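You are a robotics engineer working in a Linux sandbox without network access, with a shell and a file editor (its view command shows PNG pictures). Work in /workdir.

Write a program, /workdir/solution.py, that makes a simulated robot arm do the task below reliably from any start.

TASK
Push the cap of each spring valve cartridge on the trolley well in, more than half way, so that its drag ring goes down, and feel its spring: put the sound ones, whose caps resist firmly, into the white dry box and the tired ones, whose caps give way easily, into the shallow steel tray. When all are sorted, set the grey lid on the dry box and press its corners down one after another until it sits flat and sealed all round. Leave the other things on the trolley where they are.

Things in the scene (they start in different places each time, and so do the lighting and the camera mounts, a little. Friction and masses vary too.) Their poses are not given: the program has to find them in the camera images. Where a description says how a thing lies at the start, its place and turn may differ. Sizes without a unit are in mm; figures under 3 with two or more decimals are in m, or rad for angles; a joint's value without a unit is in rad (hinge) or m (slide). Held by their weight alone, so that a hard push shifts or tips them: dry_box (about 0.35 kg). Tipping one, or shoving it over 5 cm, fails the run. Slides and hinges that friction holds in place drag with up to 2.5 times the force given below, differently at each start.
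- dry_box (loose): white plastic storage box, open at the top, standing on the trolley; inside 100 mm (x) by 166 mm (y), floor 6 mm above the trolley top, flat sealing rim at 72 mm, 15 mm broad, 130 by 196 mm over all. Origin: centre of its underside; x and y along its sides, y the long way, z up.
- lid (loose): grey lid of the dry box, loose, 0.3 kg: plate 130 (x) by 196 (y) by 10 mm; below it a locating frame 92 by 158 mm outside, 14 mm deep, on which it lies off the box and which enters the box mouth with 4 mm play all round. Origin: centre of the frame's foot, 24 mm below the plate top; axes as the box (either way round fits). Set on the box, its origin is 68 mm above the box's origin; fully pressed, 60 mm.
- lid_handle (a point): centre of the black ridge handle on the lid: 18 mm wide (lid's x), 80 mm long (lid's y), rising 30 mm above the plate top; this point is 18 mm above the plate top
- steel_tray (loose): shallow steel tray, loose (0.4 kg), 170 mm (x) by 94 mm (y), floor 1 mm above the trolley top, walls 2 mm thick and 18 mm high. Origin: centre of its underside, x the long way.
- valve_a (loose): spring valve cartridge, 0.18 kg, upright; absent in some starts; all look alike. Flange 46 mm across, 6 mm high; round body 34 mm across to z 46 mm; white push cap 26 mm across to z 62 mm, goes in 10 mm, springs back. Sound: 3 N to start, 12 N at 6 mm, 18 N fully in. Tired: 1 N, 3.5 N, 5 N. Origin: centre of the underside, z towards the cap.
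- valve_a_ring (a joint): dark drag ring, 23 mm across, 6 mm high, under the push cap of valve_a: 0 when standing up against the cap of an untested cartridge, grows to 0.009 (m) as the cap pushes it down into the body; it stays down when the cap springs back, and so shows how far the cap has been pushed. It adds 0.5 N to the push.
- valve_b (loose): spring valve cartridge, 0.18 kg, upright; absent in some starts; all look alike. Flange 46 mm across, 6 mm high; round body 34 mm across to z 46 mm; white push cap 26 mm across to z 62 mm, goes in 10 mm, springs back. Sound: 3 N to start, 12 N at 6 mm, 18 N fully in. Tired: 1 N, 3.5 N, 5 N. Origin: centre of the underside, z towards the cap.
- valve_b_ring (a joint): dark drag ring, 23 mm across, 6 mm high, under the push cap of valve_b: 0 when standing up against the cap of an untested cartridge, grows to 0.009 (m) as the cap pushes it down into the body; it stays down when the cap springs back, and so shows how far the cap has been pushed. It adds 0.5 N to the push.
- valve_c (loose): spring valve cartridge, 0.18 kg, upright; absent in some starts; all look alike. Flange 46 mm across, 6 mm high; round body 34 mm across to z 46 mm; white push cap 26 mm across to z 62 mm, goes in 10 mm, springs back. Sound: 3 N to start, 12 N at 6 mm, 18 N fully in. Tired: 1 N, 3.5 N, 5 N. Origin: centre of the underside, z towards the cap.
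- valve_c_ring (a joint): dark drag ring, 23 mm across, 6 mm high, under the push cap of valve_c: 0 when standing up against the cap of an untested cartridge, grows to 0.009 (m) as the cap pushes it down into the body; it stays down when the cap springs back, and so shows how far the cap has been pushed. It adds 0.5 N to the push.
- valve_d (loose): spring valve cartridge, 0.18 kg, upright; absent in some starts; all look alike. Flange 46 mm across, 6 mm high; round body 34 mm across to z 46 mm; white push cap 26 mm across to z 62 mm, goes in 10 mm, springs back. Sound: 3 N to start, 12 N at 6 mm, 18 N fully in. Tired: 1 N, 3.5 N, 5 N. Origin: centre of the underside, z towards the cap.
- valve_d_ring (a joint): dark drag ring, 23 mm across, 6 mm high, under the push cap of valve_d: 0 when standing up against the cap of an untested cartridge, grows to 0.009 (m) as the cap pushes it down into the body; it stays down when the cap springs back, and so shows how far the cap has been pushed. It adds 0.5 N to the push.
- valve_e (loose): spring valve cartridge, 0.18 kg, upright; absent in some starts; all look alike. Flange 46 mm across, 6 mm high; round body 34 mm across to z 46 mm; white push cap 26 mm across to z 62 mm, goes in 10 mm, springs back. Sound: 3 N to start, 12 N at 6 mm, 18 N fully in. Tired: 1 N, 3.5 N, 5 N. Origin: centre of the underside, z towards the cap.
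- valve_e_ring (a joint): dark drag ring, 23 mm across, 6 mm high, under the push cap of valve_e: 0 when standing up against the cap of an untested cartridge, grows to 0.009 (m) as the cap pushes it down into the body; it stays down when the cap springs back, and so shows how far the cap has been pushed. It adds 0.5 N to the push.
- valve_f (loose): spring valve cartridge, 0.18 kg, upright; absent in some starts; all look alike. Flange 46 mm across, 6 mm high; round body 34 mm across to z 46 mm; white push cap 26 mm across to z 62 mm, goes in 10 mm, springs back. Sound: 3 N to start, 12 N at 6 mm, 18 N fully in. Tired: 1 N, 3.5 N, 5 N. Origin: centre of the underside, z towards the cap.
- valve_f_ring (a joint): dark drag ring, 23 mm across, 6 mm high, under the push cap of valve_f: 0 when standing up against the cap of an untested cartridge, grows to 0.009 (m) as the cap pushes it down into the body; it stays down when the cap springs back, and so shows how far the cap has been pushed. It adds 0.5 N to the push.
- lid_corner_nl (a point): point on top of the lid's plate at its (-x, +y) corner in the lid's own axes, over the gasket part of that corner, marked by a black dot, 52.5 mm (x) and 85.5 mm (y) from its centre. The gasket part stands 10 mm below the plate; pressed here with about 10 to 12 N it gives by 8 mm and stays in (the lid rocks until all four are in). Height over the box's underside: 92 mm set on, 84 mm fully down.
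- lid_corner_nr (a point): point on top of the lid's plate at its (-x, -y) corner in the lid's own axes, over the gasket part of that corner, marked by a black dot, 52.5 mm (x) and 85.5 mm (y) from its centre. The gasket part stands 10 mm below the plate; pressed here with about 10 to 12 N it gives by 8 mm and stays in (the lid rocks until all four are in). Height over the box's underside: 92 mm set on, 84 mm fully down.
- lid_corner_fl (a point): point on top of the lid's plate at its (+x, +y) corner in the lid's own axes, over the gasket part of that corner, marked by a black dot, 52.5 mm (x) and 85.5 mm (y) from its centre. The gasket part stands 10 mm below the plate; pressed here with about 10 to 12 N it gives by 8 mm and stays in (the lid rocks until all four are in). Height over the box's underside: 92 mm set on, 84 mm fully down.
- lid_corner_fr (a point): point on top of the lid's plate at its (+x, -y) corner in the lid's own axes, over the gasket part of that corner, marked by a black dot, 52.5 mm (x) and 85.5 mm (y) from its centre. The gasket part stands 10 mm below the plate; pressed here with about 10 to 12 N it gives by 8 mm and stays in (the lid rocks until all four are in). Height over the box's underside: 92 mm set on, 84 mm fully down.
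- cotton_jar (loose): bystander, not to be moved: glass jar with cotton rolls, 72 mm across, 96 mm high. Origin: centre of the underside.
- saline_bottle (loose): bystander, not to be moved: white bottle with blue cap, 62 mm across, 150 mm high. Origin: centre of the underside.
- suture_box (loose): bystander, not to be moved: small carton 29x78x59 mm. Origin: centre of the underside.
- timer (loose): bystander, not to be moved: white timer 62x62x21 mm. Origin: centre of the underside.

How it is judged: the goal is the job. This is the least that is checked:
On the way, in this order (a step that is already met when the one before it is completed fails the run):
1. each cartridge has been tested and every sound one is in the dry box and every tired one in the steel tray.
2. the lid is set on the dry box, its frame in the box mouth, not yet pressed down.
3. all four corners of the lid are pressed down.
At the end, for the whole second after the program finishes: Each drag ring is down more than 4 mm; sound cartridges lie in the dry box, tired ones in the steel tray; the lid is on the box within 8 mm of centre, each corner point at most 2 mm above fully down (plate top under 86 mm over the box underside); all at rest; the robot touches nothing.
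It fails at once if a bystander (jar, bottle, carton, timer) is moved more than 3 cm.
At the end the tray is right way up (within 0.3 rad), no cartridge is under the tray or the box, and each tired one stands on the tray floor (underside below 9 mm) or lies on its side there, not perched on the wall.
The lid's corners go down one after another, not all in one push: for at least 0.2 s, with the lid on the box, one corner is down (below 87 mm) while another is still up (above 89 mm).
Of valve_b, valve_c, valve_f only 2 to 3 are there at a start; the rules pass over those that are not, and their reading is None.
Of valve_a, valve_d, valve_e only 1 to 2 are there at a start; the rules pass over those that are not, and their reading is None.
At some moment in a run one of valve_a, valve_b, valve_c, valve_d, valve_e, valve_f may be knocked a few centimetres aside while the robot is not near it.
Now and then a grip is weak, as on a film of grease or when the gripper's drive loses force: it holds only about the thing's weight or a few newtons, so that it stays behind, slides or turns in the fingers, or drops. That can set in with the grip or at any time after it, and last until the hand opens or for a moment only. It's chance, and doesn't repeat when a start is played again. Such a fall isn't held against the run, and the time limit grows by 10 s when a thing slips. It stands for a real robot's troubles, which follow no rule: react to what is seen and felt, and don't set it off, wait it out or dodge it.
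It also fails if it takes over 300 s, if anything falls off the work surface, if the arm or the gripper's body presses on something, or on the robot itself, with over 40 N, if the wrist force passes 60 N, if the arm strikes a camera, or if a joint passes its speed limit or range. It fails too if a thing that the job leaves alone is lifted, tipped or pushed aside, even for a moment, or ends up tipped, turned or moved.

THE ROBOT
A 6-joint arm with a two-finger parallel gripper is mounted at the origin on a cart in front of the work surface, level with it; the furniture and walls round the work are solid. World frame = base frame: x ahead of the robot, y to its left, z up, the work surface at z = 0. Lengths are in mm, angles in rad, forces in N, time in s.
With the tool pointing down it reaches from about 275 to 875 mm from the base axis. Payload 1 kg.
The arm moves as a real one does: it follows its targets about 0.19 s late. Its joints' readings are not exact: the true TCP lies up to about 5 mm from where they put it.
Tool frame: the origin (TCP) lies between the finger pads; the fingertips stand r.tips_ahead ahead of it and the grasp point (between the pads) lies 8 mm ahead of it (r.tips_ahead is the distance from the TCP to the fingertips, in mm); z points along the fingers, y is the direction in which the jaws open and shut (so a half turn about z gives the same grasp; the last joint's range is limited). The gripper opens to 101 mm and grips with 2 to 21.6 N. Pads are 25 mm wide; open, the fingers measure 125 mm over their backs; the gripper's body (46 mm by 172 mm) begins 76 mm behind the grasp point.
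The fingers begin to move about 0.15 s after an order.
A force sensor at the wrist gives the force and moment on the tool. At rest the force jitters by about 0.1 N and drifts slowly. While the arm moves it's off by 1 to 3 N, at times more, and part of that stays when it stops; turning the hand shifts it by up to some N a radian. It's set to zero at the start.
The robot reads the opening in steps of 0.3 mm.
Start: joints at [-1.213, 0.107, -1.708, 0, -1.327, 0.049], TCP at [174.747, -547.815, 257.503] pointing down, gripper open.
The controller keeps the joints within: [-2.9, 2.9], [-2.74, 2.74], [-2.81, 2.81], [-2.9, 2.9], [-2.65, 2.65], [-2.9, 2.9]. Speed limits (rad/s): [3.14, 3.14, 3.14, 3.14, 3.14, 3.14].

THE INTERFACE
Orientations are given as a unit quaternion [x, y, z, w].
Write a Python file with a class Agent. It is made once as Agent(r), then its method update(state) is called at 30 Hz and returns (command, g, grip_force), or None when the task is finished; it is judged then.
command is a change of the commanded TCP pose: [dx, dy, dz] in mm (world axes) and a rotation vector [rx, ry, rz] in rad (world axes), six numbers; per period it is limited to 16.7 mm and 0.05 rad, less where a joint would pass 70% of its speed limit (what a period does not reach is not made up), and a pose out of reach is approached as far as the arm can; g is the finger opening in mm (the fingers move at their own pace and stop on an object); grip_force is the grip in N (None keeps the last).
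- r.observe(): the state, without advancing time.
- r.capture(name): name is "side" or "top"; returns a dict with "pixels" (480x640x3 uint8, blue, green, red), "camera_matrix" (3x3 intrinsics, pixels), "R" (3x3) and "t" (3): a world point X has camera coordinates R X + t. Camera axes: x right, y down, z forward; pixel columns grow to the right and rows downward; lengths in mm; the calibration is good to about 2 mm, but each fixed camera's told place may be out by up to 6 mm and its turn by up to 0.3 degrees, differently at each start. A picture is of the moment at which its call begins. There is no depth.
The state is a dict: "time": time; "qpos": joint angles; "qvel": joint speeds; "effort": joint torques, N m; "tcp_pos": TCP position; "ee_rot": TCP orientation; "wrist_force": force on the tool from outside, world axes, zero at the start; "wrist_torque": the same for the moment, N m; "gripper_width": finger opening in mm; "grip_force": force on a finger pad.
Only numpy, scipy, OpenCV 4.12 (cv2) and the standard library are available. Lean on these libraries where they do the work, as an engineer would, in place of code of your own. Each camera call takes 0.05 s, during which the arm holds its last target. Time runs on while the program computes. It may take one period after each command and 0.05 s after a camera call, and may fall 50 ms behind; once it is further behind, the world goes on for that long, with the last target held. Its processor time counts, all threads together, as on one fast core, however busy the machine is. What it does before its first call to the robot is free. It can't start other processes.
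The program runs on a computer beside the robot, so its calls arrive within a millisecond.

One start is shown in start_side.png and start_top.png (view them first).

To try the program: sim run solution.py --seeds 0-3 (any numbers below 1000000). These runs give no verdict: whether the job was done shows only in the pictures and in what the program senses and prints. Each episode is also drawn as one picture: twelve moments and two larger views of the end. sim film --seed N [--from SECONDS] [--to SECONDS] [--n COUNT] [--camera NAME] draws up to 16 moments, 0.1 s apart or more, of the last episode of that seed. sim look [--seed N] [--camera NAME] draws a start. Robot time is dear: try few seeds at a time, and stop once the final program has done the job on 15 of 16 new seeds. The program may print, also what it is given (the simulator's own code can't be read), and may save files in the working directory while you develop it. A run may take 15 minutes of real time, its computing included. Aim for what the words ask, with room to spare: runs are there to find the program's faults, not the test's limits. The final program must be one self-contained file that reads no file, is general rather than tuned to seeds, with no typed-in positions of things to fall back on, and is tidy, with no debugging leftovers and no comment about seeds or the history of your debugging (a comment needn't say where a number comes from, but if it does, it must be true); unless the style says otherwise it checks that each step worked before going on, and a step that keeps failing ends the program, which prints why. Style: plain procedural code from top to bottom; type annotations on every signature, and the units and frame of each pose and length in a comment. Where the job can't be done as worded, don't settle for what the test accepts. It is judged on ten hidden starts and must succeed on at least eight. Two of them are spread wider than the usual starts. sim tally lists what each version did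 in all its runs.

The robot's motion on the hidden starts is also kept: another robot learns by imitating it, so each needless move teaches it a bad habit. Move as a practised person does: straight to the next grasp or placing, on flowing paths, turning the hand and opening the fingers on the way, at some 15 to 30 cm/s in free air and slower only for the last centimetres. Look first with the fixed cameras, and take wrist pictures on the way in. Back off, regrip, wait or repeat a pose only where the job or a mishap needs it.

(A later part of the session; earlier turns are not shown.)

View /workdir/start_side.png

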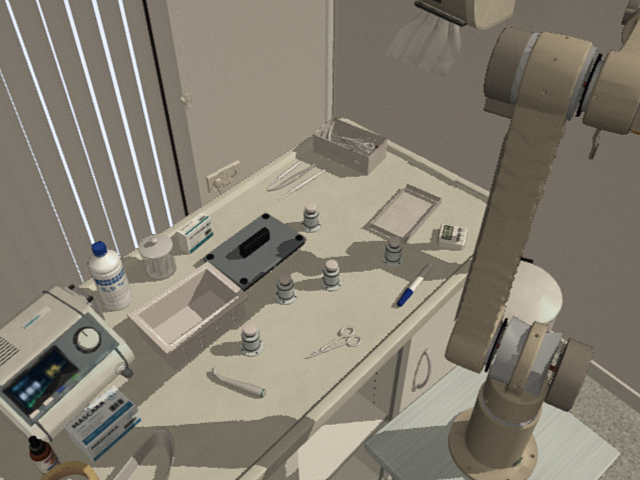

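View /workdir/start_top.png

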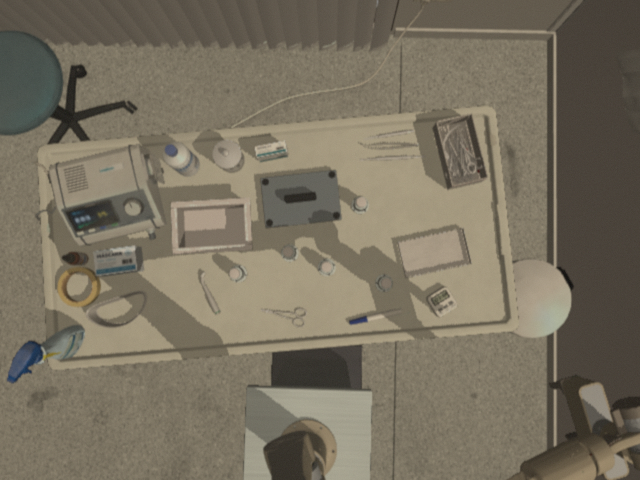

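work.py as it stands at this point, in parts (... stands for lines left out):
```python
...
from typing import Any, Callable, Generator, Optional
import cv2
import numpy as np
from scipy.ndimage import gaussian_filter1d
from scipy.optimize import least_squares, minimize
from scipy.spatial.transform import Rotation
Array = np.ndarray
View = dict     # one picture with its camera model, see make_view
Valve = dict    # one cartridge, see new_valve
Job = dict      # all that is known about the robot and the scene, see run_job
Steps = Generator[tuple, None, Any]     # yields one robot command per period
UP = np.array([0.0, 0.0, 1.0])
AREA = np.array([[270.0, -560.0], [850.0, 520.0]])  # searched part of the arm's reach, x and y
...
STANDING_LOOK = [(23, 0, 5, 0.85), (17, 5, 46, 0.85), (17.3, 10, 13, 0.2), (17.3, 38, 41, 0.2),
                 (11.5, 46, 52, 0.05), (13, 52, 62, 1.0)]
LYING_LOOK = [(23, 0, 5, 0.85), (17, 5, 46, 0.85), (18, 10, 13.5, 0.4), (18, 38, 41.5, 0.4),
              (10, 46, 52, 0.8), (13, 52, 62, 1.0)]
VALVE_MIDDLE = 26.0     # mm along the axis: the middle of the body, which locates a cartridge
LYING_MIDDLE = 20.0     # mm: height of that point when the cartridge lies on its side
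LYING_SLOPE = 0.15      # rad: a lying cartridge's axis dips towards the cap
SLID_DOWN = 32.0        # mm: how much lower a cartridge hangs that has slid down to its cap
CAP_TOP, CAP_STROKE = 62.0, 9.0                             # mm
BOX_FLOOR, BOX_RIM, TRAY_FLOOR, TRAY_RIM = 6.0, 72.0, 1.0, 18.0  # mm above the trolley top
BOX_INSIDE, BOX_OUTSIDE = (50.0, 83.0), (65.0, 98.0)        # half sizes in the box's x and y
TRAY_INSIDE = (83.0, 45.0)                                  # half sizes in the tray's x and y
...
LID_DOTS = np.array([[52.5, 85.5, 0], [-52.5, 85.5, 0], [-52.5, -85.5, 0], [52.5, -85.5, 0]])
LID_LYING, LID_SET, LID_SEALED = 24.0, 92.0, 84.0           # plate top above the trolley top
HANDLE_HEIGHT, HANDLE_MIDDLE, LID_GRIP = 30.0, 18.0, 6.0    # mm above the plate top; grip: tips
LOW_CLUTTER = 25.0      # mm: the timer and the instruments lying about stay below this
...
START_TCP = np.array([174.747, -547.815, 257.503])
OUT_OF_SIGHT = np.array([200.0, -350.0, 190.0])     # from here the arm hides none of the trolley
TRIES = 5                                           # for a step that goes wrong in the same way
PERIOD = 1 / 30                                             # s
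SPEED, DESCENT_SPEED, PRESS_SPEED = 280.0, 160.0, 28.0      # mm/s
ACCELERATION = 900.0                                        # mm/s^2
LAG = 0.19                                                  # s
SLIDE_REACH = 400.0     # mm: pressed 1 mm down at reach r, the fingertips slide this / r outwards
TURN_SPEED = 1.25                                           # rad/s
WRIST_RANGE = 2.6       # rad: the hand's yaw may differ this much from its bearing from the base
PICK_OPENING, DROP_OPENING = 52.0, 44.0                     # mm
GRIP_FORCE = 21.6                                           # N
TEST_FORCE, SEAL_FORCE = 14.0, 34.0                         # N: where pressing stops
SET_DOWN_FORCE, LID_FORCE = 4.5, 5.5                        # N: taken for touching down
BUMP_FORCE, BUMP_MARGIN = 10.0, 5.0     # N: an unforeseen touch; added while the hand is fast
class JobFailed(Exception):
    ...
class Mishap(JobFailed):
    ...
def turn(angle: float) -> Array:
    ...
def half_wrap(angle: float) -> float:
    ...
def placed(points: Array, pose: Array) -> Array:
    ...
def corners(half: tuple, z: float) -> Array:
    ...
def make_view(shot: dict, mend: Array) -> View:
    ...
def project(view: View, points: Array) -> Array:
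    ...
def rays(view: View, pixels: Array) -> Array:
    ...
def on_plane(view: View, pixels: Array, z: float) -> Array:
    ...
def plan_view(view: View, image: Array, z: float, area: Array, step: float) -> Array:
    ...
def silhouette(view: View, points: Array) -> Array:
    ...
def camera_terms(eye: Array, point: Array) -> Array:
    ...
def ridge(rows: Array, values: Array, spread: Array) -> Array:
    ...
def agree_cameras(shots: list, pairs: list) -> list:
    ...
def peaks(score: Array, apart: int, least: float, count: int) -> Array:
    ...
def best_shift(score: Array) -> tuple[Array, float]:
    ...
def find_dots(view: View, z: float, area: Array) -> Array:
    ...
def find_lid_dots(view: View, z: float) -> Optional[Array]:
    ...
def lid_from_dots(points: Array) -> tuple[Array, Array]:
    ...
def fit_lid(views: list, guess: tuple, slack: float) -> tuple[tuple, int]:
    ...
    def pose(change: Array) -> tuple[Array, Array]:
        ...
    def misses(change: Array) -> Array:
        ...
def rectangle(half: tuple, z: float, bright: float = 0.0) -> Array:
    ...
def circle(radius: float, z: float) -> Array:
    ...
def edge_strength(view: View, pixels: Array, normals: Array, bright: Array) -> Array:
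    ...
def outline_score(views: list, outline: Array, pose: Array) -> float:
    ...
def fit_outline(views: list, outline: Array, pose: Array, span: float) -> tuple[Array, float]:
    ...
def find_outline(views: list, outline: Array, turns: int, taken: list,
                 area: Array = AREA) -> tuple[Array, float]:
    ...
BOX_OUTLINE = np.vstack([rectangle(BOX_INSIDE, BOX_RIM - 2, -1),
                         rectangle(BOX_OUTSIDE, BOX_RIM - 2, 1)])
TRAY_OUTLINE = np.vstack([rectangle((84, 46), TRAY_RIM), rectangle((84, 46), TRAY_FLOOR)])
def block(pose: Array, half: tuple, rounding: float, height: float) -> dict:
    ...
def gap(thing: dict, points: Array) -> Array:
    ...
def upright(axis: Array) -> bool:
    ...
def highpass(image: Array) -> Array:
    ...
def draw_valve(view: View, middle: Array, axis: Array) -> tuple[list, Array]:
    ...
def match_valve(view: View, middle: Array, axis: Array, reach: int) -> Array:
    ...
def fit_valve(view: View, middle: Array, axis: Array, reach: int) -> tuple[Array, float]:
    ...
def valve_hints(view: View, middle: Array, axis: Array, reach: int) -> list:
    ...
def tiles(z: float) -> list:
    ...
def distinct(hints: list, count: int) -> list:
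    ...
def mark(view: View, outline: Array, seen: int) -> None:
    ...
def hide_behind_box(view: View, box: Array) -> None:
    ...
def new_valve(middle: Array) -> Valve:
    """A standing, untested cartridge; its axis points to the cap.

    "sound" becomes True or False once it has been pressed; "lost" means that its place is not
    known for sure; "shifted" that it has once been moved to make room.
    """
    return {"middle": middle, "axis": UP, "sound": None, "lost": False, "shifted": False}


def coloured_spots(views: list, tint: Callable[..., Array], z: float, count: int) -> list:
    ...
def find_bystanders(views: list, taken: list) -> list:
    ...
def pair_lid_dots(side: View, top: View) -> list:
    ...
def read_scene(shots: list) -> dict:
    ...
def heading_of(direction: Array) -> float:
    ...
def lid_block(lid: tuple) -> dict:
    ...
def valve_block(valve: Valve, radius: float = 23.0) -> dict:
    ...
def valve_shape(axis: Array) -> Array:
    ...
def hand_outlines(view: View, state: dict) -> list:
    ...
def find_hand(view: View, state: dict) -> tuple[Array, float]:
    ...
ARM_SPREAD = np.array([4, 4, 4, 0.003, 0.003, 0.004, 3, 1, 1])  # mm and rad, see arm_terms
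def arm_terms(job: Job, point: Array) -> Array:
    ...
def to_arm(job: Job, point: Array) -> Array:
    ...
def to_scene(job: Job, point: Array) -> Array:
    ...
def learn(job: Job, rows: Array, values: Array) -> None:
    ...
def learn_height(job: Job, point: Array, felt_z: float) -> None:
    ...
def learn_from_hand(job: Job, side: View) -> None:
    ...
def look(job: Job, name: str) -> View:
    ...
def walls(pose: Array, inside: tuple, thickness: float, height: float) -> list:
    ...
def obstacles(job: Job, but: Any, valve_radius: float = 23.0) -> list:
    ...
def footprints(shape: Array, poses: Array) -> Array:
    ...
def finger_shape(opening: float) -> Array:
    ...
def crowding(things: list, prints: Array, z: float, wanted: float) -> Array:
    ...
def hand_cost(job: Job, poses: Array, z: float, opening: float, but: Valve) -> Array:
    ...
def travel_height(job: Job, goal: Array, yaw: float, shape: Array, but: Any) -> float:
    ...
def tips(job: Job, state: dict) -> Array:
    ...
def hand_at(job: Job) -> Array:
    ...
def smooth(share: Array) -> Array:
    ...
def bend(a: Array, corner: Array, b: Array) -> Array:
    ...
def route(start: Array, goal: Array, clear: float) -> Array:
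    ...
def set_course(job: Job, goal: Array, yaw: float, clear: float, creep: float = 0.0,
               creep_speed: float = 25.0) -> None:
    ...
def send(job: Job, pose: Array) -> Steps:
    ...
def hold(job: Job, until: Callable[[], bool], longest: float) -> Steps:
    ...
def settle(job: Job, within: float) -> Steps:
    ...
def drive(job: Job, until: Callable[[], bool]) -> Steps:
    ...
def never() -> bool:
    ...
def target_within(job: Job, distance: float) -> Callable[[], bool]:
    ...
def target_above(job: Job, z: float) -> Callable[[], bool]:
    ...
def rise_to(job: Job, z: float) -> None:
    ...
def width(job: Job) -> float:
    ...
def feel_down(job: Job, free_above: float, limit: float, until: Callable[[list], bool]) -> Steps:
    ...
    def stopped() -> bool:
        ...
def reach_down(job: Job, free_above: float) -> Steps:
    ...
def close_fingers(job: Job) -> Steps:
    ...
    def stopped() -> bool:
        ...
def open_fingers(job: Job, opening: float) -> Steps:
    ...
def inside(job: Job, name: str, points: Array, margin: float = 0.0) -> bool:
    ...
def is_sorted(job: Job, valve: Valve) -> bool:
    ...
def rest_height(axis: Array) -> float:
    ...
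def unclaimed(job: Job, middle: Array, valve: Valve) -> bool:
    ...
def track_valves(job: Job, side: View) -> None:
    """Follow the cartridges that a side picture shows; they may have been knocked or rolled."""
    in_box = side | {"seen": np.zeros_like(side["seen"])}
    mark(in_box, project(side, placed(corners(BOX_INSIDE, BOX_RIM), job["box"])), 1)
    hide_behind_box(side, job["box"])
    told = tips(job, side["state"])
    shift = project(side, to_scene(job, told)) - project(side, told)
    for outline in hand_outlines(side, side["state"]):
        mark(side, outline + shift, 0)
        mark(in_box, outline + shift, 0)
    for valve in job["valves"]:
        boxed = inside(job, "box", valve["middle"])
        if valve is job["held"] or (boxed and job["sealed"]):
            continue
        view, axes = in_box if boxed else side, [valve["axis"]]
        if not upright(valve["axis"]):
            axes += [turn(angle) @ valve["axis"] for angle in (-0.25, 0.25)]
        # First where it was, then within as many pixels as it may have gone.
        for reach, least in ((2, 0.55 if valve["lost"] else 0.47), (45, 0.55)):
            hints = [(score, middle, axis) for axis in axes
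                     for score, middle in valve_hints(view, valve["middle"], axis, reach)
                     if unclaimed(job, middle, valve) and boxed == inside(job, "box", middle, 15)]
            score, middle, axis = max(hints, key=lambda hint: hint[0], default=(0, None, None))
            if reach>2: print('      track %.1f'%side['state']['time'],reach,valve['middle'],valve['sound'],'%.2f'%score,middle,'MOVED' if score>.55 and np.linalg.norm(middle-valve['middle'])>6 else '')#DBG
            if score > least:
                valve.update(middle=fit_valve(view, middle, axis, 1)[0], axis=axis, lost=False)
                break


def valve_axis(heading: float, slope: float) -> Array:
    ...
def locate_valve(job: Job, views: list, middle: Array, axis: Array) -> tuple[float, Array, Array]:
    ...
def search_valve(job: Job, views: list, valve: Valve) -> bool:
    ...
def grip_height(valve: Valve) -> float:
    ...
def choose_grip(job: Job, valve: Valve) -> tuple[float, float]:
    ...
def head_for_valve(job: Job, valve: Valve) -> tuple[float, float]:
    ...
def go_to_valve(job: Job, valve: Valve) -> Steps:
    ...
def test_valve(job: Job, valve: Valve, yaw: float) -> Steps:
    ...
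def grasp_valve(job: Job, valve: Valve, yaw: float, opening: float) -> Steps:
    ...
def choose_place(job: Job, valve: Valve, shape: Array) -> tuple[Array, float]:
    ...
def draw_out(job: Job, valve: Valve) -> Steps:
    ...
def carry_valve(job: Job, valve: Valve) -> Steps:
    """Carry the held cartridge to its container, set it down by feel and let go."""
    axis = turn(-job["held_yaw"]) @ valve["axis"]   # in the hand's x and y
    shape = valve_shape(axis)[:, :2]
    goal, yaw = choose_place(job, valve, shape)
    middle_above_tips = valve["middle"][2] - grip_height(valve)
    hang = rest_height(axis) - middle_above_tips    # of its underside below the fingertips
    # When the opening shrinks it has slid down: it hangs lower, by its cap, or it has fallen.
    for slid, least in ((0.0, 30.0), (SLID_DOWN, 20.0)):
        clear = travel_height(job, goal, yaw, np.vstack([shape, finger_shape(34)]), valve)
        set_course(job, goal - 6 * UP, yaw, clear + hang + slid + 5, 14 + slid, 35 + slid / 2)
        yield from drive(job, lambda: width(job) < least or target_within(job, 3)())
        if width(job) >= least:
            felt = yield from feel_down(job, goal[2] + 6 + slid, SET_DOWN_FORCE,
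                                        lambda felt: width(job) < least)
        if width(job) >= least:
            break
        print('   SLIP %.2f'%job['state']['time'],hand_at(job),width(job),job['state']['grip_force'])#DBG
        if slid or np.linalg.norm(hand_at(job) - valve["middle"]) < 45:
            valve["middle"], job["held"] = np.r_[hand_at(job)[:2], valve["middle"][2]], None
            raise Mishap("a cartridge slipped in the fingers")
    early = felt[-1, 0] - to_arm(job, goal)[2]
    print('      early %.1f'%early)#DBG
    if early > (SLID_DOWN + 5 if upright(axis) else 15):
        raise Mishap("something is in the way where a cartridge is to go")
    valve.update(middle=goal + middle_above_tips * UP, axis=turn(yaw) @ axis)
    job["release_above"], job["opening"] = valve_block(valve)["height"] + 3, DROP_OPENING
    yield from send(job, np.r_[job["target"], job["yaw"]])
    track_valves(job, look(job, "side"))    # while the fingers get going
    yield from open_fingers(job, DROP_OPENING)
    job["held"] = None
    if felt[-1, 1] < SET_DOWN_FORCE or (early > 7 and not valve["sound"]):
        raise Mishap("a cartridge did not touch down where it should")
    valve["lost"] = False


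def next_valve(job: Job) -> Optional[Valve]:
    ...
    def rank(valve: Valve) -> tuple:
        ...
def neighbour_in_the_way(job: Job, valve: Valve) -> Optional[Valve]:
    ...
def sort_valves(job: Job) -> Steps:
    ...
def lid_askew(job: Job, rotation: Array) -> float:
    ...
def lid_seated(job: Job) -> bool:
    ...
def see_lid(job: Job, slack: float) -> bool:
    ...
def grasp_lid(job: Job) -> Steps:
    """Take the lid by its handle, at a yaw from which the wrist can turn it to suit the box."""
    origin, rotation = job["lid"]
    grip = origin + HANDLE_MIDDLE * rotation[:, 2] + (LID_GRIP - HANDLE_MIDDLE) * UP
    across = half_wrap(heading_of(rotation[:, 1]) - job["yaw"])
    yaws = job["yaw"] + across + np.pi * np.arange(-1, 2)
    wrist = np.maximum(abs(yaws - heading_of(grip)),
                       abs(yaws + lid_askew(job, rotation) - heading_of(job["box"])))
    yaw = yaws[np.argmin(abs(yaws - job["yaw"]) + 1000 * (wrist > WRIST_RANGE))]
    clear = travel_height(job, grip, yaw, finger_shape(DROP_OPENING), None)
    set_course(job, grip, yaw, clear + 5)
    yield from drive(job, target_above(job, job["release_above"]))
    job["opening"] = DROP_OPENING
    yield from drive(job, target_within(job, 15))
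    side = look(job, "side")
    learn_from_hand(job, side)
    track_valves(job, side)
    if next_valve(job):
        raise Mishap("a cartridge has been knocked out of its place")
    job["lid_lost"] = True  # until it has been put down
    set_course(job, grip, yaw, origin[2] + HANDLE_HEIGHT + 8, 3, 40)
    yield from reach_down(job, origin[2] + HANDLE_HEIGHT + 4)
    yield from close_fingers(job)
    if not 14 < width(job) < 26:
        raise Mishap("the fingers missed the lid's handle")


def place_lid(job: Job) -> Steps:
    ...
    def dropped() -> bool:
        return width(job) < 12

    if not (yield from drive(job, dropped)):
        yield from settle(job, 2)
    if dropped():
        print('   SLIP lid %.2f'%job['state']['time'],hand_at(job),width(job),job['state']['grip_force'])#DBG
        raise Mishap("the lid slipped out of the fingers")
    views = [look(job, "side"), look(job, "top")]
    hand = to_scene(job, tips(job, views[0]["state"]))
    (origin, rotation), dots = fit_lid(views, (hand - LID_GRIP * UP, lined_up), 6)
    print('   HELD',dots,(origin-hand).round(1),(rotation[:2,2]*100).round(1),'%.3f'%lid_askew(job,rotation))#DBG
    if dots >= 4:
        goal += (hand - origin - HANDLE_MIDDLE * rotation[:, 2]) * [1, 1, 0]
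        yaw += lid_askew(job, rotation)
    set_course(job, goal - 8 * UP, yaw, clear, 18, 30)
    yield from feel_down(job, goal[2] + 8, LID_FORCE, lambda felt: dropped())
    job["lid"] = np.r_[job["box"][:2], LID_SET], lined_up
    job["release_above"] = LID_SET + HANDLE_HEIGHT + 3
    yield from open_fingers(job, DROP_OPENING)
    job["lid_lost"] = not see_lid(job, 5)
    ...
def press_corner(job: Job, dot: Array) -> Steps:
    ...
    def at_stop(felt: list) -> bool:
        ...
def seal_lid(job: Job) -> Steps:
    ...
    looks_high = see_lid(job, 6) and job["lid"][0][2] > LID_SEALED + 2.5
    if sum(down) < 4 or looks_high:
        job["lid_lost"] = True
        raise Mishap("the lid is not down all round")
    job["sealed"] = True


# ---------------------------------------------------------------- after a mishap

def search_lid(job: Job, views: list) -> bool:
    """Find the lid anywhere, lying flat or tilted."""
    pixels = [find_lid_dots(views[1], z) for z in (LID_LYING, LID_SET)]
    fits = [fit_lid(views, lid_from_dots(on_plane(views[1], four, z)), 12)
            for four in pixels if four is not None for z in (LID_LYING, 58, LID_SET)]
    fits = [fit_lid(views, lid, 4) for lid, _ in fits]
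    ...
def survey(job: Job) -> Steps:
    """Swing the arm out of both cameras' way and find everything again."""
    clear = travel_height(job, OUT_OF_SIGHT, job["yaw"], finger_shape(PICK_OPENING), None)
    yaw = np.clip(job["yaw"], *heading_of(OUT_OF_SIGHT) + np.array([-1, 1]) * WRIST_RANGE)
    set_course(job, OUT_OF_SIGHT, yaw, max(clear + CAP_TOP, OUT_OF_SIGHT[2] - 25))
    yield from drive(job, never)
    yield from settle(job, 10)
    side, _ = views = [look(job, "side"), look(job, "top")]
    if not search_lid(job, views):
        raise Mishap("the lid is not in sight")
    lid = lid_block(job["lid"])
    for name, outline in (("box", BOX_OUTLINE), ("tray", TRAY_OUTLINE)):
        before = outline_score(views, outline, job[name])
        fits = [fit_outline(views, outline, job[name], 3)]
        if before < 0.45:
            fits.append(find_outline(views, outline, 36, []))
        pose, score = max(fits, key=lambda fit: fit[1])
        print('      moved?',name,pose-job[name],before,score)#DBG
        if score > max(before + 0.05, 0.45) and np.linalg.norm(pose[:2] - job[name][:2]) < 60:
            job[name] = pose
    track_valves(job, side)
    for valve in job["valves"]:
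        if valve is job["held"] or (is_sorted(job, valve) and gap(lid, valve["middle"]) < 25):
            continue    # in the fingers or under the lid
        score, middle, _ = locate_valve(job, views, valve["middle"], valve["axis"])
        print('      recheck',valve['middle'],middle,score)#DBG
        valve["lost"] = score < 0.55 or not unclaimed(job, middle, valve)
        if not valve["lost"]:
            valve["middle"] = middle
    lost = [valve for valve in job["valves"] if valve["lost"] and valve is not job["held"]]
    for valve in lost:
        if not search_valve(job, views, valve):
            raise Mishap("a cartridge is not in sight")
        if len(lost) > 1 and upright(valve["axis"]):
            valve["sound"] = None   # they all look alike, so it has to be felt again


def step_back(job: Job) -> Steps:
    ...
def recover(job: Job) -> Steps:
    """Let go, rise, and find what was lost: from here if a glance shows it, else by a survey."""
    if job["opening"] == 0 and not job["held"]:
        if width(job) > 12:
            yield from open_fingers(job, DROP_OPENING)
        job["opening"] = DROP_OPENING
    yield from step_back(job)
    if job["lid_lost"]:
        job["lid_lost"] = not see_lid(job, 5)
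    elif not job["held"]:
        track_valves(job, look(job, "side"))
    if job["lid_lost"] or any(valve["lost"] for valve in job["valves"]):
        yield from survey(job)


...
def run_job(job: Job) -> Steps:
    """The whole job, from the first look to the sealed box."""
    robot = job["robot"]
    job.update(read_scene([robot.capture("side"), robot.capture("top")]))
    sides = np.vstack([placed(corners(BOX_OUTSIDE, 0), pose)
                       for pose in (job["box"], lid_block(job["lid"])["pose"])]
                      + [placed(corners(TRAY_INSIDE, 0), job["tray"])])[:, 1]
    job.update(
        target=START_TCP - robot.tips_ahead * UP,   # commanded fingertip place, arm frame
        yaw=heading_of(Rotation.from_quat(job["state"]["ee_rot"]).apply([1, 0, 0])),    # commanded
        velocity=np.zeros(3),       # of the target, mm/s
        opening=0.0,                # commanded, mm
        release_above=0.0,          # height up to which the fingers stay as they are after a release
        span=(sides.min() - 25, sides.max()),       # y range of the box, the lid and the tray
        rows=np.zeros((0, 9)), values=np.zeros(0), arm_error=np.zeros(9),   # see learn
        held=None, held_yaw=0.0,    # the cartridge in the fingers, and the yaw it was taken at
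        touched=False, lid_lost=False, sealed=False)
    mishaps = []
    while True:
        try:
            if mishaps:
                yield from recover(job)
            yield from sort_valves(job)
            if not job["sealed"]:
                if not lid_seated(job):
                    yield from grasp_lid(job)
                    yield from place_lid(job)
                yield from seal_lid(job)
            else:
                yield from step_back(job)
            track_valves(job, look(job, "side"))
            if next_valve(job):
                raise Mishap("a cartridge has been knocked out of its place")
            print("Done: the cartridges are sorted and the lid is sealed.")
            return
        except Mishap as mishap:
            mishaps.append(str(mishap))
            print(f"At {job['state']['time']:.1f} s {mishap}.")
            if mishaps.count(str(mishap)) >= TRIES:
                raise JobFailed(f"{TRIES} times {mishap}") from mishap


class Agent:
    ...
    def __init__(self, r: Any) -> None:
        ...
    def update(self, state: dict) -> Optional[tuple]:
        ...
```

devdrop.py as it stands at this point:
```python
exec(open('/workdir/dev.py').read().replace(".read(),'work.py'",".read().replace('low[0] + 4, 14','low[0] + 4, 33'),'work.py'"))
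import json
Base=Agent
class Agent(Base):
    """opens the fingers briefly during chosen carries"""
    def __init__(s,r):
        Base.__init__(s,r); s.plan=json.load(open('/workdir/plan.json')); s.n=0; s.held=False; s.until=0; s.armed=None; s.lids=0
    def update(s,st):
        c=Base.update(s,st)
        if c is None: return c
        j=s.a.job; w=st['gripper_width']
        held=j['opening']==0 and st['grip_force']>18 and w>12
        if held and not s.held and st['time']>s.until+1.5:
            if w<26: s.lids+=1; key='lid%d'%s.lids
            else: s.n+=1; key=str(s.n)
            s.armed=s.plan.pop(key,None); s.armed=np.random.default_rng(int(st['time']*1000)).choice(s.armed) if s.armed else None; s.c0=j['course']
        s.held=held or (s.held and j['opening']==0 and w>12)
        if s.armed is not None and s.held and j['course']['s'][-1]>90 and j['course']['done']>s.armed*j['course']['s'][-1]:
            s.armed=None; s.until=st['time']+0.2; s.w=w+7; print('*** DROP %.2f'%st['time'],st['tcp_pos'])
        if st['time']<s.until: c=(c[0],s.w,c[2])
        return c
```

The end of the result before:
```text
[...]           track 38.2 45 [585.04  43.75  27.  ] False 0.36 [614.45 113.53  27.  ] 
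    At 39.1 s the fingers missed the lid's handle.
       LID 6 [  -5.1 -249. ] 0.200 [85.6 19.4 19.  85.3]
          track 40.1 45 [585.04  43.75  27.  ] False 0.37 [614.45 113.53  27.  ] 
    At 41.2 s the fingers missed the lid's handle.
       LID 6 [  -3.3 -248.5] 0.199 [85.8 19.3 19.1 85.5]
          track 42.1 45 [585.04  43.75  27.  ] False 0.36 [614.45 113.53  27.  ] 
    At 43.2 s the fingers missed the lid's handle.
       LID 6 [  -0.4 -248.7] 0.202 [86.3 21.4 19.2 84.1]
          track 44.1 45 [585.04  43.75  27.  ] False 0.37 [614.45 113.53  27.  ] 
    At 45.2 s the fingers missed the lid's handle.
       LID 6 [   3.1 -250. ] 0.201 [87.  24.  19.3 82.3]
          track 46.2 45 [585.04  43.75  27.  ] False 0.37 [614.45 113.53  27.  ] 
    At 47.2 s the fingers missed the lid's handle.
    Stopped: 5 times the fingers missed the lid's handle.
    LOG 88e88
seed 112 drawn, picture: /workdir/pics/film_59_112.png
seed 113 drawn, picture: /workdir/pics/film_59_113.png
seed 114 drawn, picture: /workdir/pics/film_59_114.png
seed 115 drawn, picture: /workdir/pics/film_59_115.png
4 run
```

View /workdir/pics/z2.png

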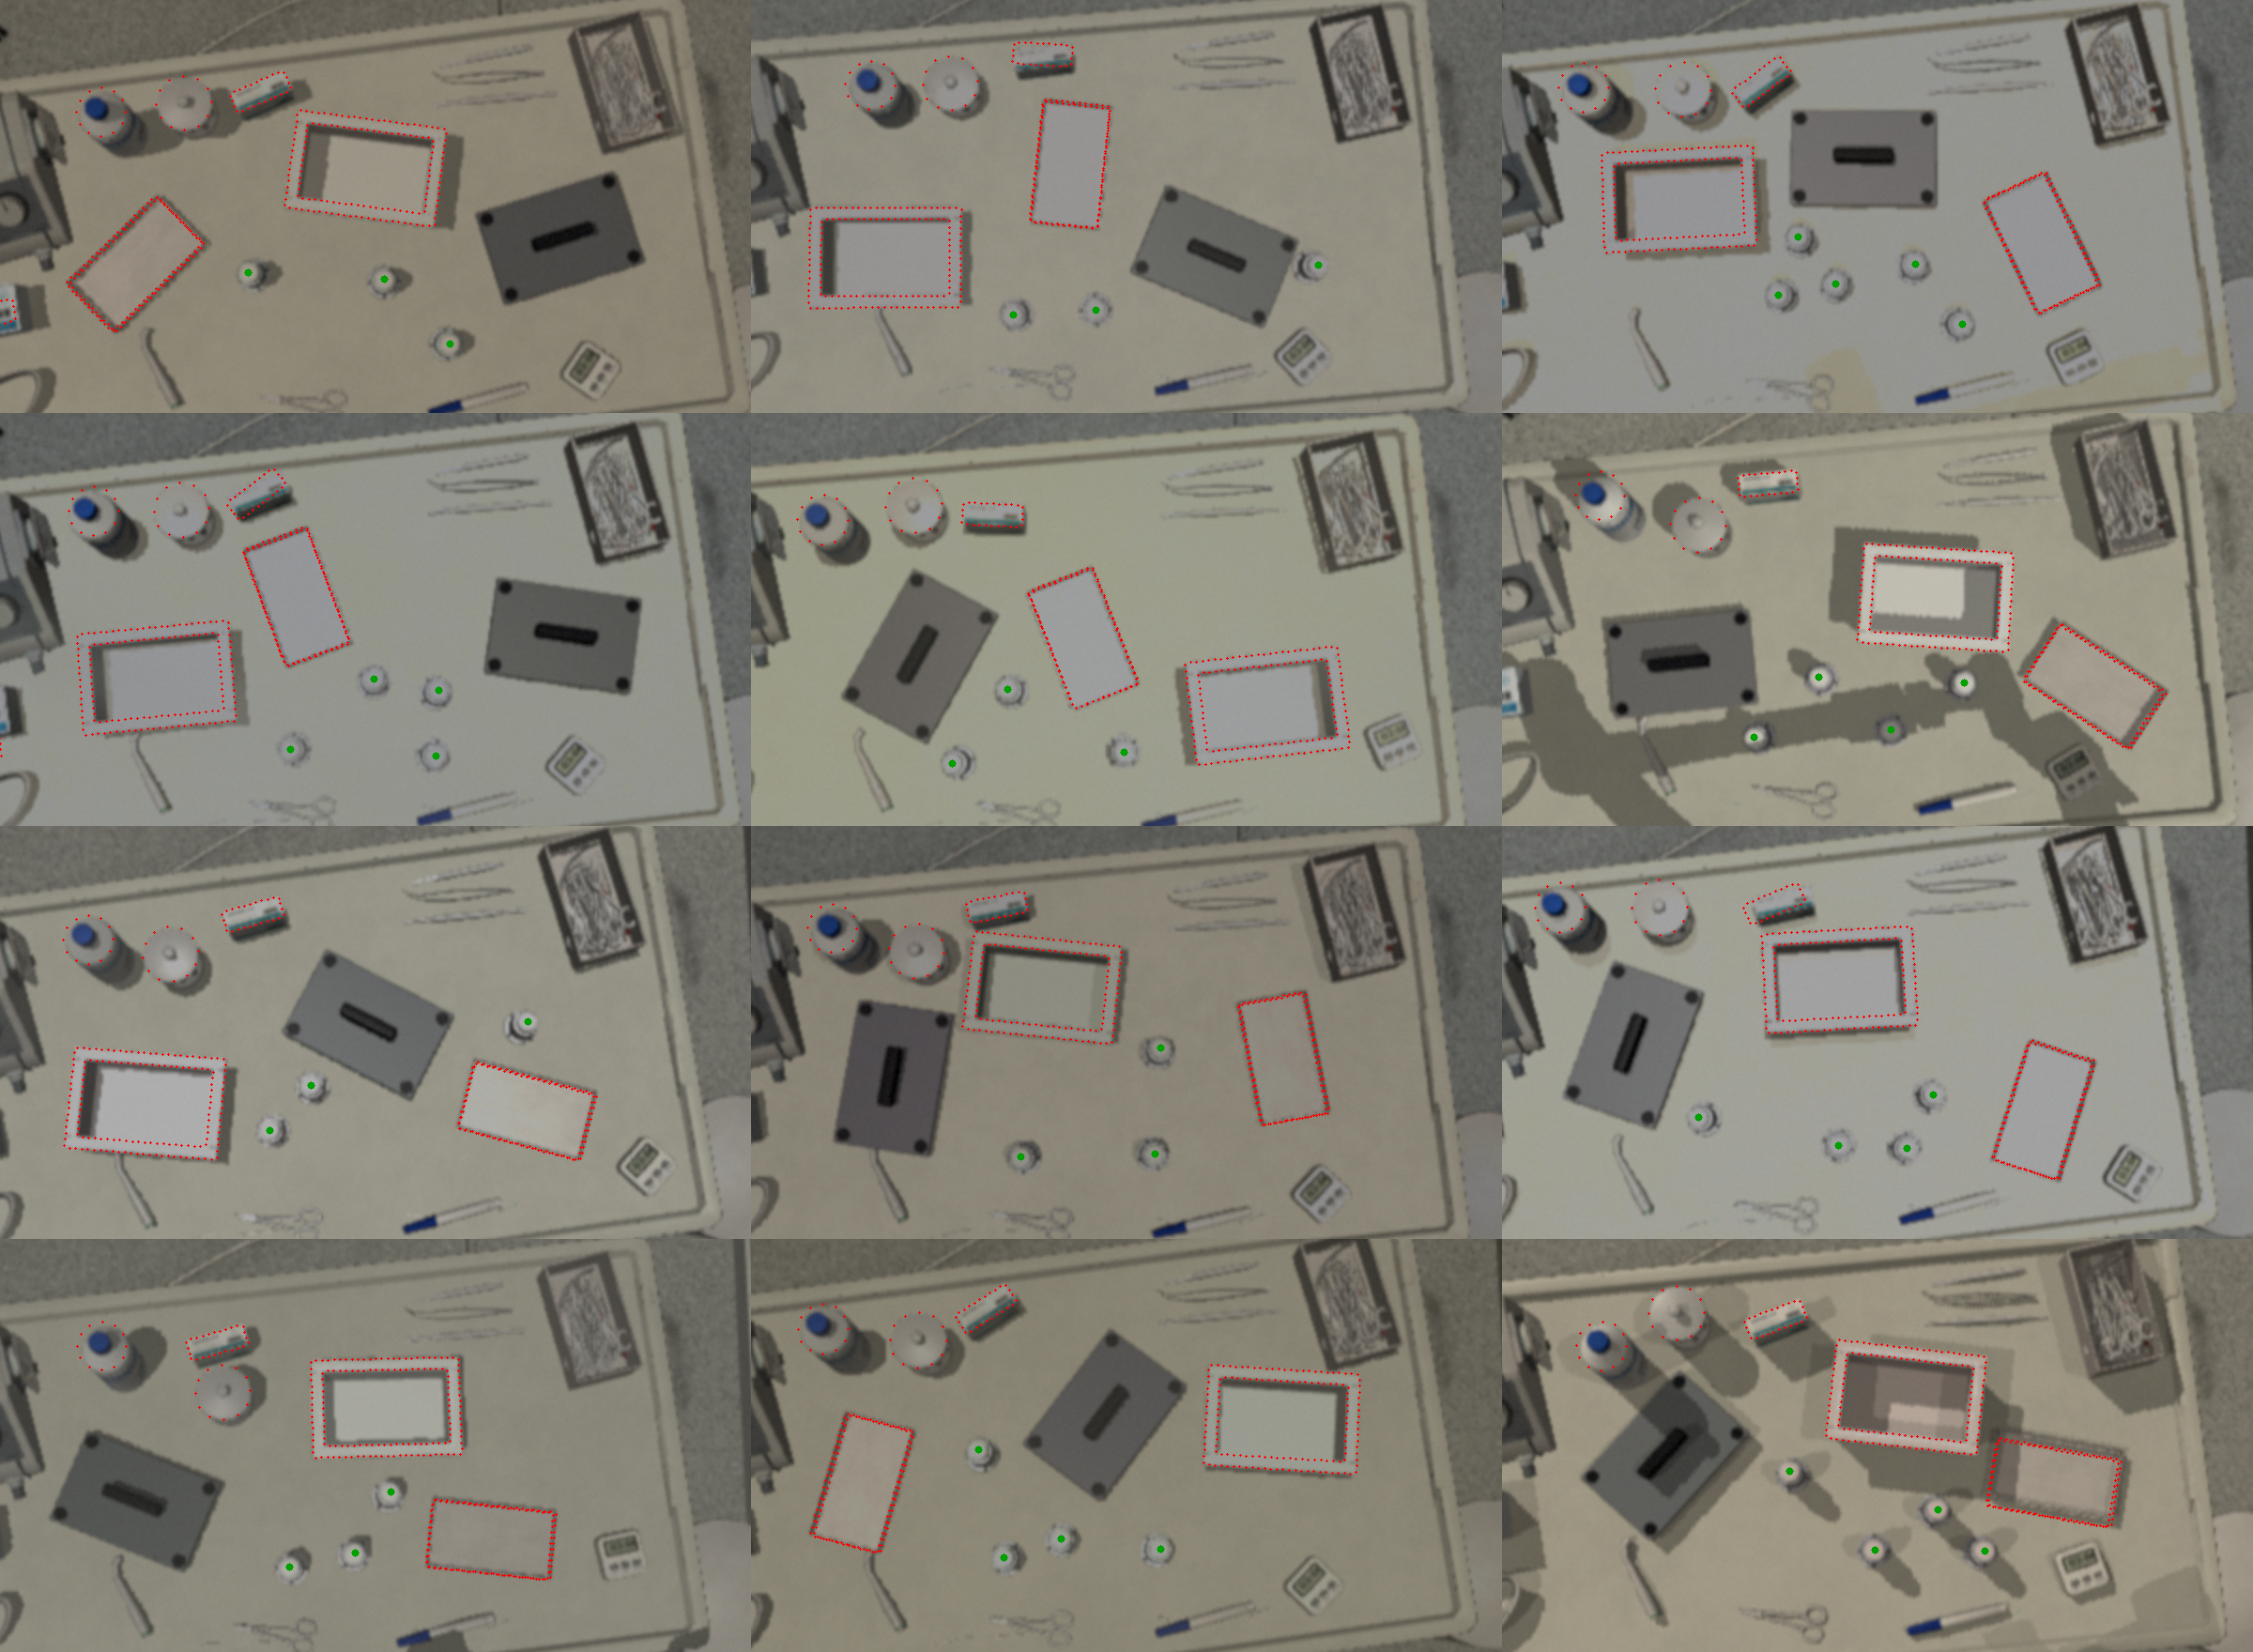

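```bash
cd /workdir; python3 - <<'E'
exec(open('ed.py').read())
rep('''    if not 14 < width(job) < 26:''','''    if not 14 < width(job) < 40:    # the handle of a leaning lid measures more than its width''')
rep('''        yaw += lid_askew(job, rotation)
''','''        yaw += lid_askew(job, rotation)
        sunk = hand[2] - origin[2] - LID_GRIP
        if sunk > 8:    # it has slid down in the fingers
            goal[2] += sunk - 2
            rise_to(job, goal[2] + 20)
            yield from drive(job, never)
''')
rep('''        boxed = inside(job, "box", valve["middle"])
        if valve is job["held"] or (boxed and job["sealed"]):
            continue
''','''        if valve is job["held"] or gap(lid_block(job["lid"]), valve["middle"]) < 0:
            continue
        boxed = inside(job, "box", valve["middle"])
''')
rep("axis=axis, lost=False)\n                break","axis=axis,\n                             lost=False, covered=False)\n                break")
rep('''        if valve is job["held"] or (is_sorted(job, valve) and gap(lid, valve["middle"]) < 25):
            continue    # in the fingers or under the lid''','''        valve["covered"] = is_sorted(job, valve) and gap(lid, valve["middle"]) < 25
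        if valve is job["held"] or valve["covered"]:
            continue''')
rep('''"lost": False, "shifted": False}''','''"lost": False, "covered": False,
            "shifted": False}''')
rep('''known for sure; "shifted" that''','''known for sure, "covered" that it was last under the lid, "shifted" that''')
rep('''            track_valves(job, look(job, "side"))
            if next_valve(job):
                raise Mishap("a cartridge has been knocked out of its place")
''','''            check_tray(job)
''')
rep('''# ---------------------------------------------------------------- after a mishap
''','''def check_tray(job: Job) -> None:
    """Check that no knock, nor a fallen lid, has put a tired cartridge out of the tray."""
    track_valves(job, look(job, "side"))
    for valve in job["valves"]:
        valve["lost"] = valve["covered"] and not valve["sound"]
    if next_valve(job):
        raise Mishap("a cartridge is no longer in its place")


# ---------------------------------------------------------------- after a mishap
''')
rep('''raise Mishap("a cartridge has been knocked out of its place")''','''raise Mishap("a cartridge is no longer in its place")''')
save()
s=open('devdrop.py').read()
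s=s.replace(".replace('low[0] + 4, 14','low[0] + 4, 33')","")
s=s.replace("s.until=st['time']+0.2; s.w=w+7;","s.until=st['time']+(0.2 if w<26 else {1:.1,2:.133,3:.067}.get(s.n,.1)); s.w=w+(7 if w<26 else 1.5);")
open('devdrop.py','w').write(s)
E
echo '{"1":[0.3],"2":[0.3],"3":[0.3],"4":[0.3],"lid1":[0.55]}' > plan.json
sim run devdrop.py --seeds 115,116 2>&1 | grep -v '^ *v ' > out.txt; grep -v -e ' hand \[' -e learn -e closed -e recheck -e 'moved?' -e felt -e CORNER out.txt
```

```text
seed 115: ran (68.8 s, 1.58 s of it while the program computed)
  peaks (forces smoothed over 0.04 s; joint_speed as a share of its limit): {'wrist_N': 18.03, 'joint_speed': 0.45}
  printed:
    box 0.5259314201398946 tray 0.6876900881389174
       TEST False 4.8 3.6 9.0
          place [-42.   0.] 0.00 -0.23 cost -1.4
    *** DROP 6.22 [ 411.04 -116.69  120.79]
       WEAK 6.45 0.0
       SLIP 6.55 [461.33 -72.07 127.62] 28.194 0.0
       SLIP 6.62 [473.83 -59.27 127.75] 19.558 0.0
    At 6.6 s a cartridge slipped in the fingers.
          track 7.0 45 [473.83 -59.27  26.  ] False 0.42 [ 513.12 -193.43   26.  ] 
          search lid 8 (array([ 566.54, -296.76,   23.89]), array([0., 0., 1.]))
          track 9.2 45 [473.83 -59.27  26.  ] False 0.41 [ 513.12 -193.43   26.  ] 
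          cand 0.82487753033638 [394.84 -85.77  20.  ] [-0.99  0.07 -0.15]
          cand 0.3231720772493157 [476.01 151.68  20.  ] [ 0.99 -0.08 -0.15]
          cand 0.39096203446388245 [564.52   2.2   47.42] [-0.85 -0.51 -0.15]
          place [-28.  -0.] 0.52 -1.48 cost 0.1
    *** DROP 13.23 [397.59 -77.96 104.24]
       WEAK 13.47 0.0
       SLIP 13.60 [462.04 -38.26 111.25] 28.701999999999998 0.0
       SLIP 13.70 [484.43 -23.   111.14] 15.494 0.0
    At 13.7 s a cartridge slipped in the fingers.
          track 14.0 45 [484.43 -23.    20.  ] False 0.66 [425.04 -22.54  20.  ] MOVED
          place [-28.  -0.] 0.26 -1.49 cost -0.5
       WEAK 16.00 7.30095662176609
       SLIP 16.23 [421.92 -22.9   28.04] 27.432 5.769336063312949
    At 16.2 s a cartridge slipped in the fingers.
          place [-28.  -0.] 0.26 -1.49 cost -0.5
    *** DROP 19.13 [427.55 -16.66  98.97]
       WEAK 19.37 0.0
       SLIP 19.47 [484.62   3.59 110.82] 28.194 0.0
       SLIP 19.53 [500.48  10.62 111.1 ] 19.558 0.0
    At 19.5 s a cartridge slipped in the fingers.
          track 19.9 45 [500.48  10.62  20.  ] False 0.63 [459.26  -2.34  20.  ] MOVED
          place [-28.  -0.] 0.26 -1.49 cost -0.6
          early 1.7
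       TEST False 4.9 3.8 9.0
          place [42. -0.] -0.52 -0.79 cost -0.7
          early 2.3
       TEST True 11.0 7.8 6.9
          place [  0. -53.] -0.00 0.00 cost -2.2
          early 0.9
          track 38.1 45 [664.77  74.07  27.  ] False 0.73 [652.8   93.12  27.  ] MOVED
       TEST True 11.1 7.6 7.1
          place [-0. 53.] 0.00 0.00 cost -1.4
          early 1.3
    *** DROP 49.10 [546.84 -87.46 165.56]
       WEAK 49.43 0.0
       SLIP lid 49.63 [530.46  55.98 147.81] 9.652 0.0
    At 49.6 s the lid slipped out of the fingers.
       LID 0 [   9.4 -535.7] 0.243 [23.7 23.8 24.  23.9]
          search lid 8 (array([518.38,  -4.51,  37.13]), array([-0.32, -0.03,  0.95]))
          track 52.5 45 [595.76  50.85  21.  ] False 0.54 [692.12  28.1   21.  ] 
          track 54.5 45 [595.76  50.85  21.  ] False 0.54 [692.12  28.1   21.  ] 
       HELD 5 [  1.4   3.  -10. ] [  1.3 -14.1] 0.004
       LID 5 [1.5 0.3] -0.003 [91.1 90.9 91.  91.2]
       LID 6 [ 1.2 -0.1] -0.008 [83.7 83.4 83.3 83.6]
          track 67.4 45 [595.76  50.85  21.  ] False 0.82 [588.54  69.71  21.  ] MOVED
    Done: the cartridges are sorted and the lid is sealed.
    LOG 88e88
seed 116: ran (37.49 s, 1.91 s of it while the program computed)
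  peaks (forces smoothed over 0.04 s; joint_speed as a share of its limit): {'wrist_N': 14.66, 'joint_speed': 0.56}
  printed:
    box 0.5381945731747105 tray 0.6550682876015405
       TEST True 11.1 8.0 7.0
          place [ 0. 53.] 0.00 0.00 cost -2.2
    *** DROP 6.23 [420.02 -65.49 103.52]
       WEAK 6.47 0.0
       SLIP 6.57 [ 433.64 -100.81  130.16] 28.194 0.0
       SLIP 6.63 [ 439.96 -116.19  132.01] 19.558 0.0
    At 6.6 s a cartridge slipped in the fingers.
          track 7.0 45 [ 439.96 -116.19   26.  ] True 0.40 [ 428.27 -176.38   26.  ] 
          search lid 8 (array([536.43, 203.49,  23.99]), array([-0.,  0.,  1.]))
          track 8.8 45 [ 439.96 -116.19   26.  ] True 0.40 [ 428.27 -176.38   26.  ] 
          cand 0.8061061799526215 [365.74 -91.5   20.  ] [-0.98 -0.15 -0.15]
          cand 0.1945889983871983 [ 300.95 -327.89   62.82] [ 0.89  0.13 -0.43]
          cand 0.19802458173541504 [ 271.7  -100.26   43.65] [ 0.9   0.   -0.43]
          place [-0.   44.17] 1.56 0.00 cost 0.6
    *** DROP 12.87 [367.42 -88.34  94.72]
       WEAK 13.10 0.0
       SLIP 13.23 [ 388.54 -114.75  115.38] 28.194 0.0
       SLIP 13.30 [ 393.41 -120.36  116.4 ] 19.558 0.0
    At 13.3 s a cartridge slipped in the fingers.
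          track 13.7 45 [ 393.41 -120.36   20.  ] True 0.73 [ 375.26 -126.54   20.  ] MOVED
    *** DROP 15.40 [ 380.41 -127.     30.55]
          place [-0.   44.17] 1.56 0.00 cost 0.5
       WEAK 15.63 0.11852244380861521
          early 1.8
       TEST True 10.3 7.1 6.7
          place [ -0. -53.] -0.00 0.00 cost -1.5
    *** DROP 23.33 [496.04  62.53 148.52]
       WEAK 23.57 0.0
       SLIP 23.70 [491.86 -36.19 138.69] 28.194 0.0
       SLIP 23.77 [491.57 -54.75 138.95] 19.558 0.0
    At 23.8 s a cartridge slipped in the fingers.
          track 24.1 45 [491.57 -54.75  26.  ] True 0.30 [ 513.56 -166.92   26.  ] 
          search lid 8 (array([536.41, 203.48,  23.97]), array([-0.,  0.,  1.]))
          track 26.1 45 [491.57 -54.75  26.  ] True 0.33 [452.94  19.06  26.  ] 
          cand 0.8650624454021454 [544.5  -10.77  20.  ] [ 0.98  0.16 -0.15]
          cand 0.20443798440733393 [275.48 -96.19  51.48] [ 0.97  0.   -0.23]
          cand 0.38922637701034546 [272.12 -29.09  20.  ] [0.96 0.   0.3 ]
    At 29.5 s the open fingers ran into something.
    At 31.2 s the open fingers ran into something.
    At 32.9 s the open fingers ran into something.
    At 34.5 s the open fingers ran into something.
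    At 36.2 s the open fingers ran into something.
    Stopped: 5 times the open fingers ran into something.
    LOG f3c48
seed 115 drawn, picture: /workdir/pics/film_61_115.png
seed 116 drawn, picture: /workdir/pics/film_61_116.png
2 run
```

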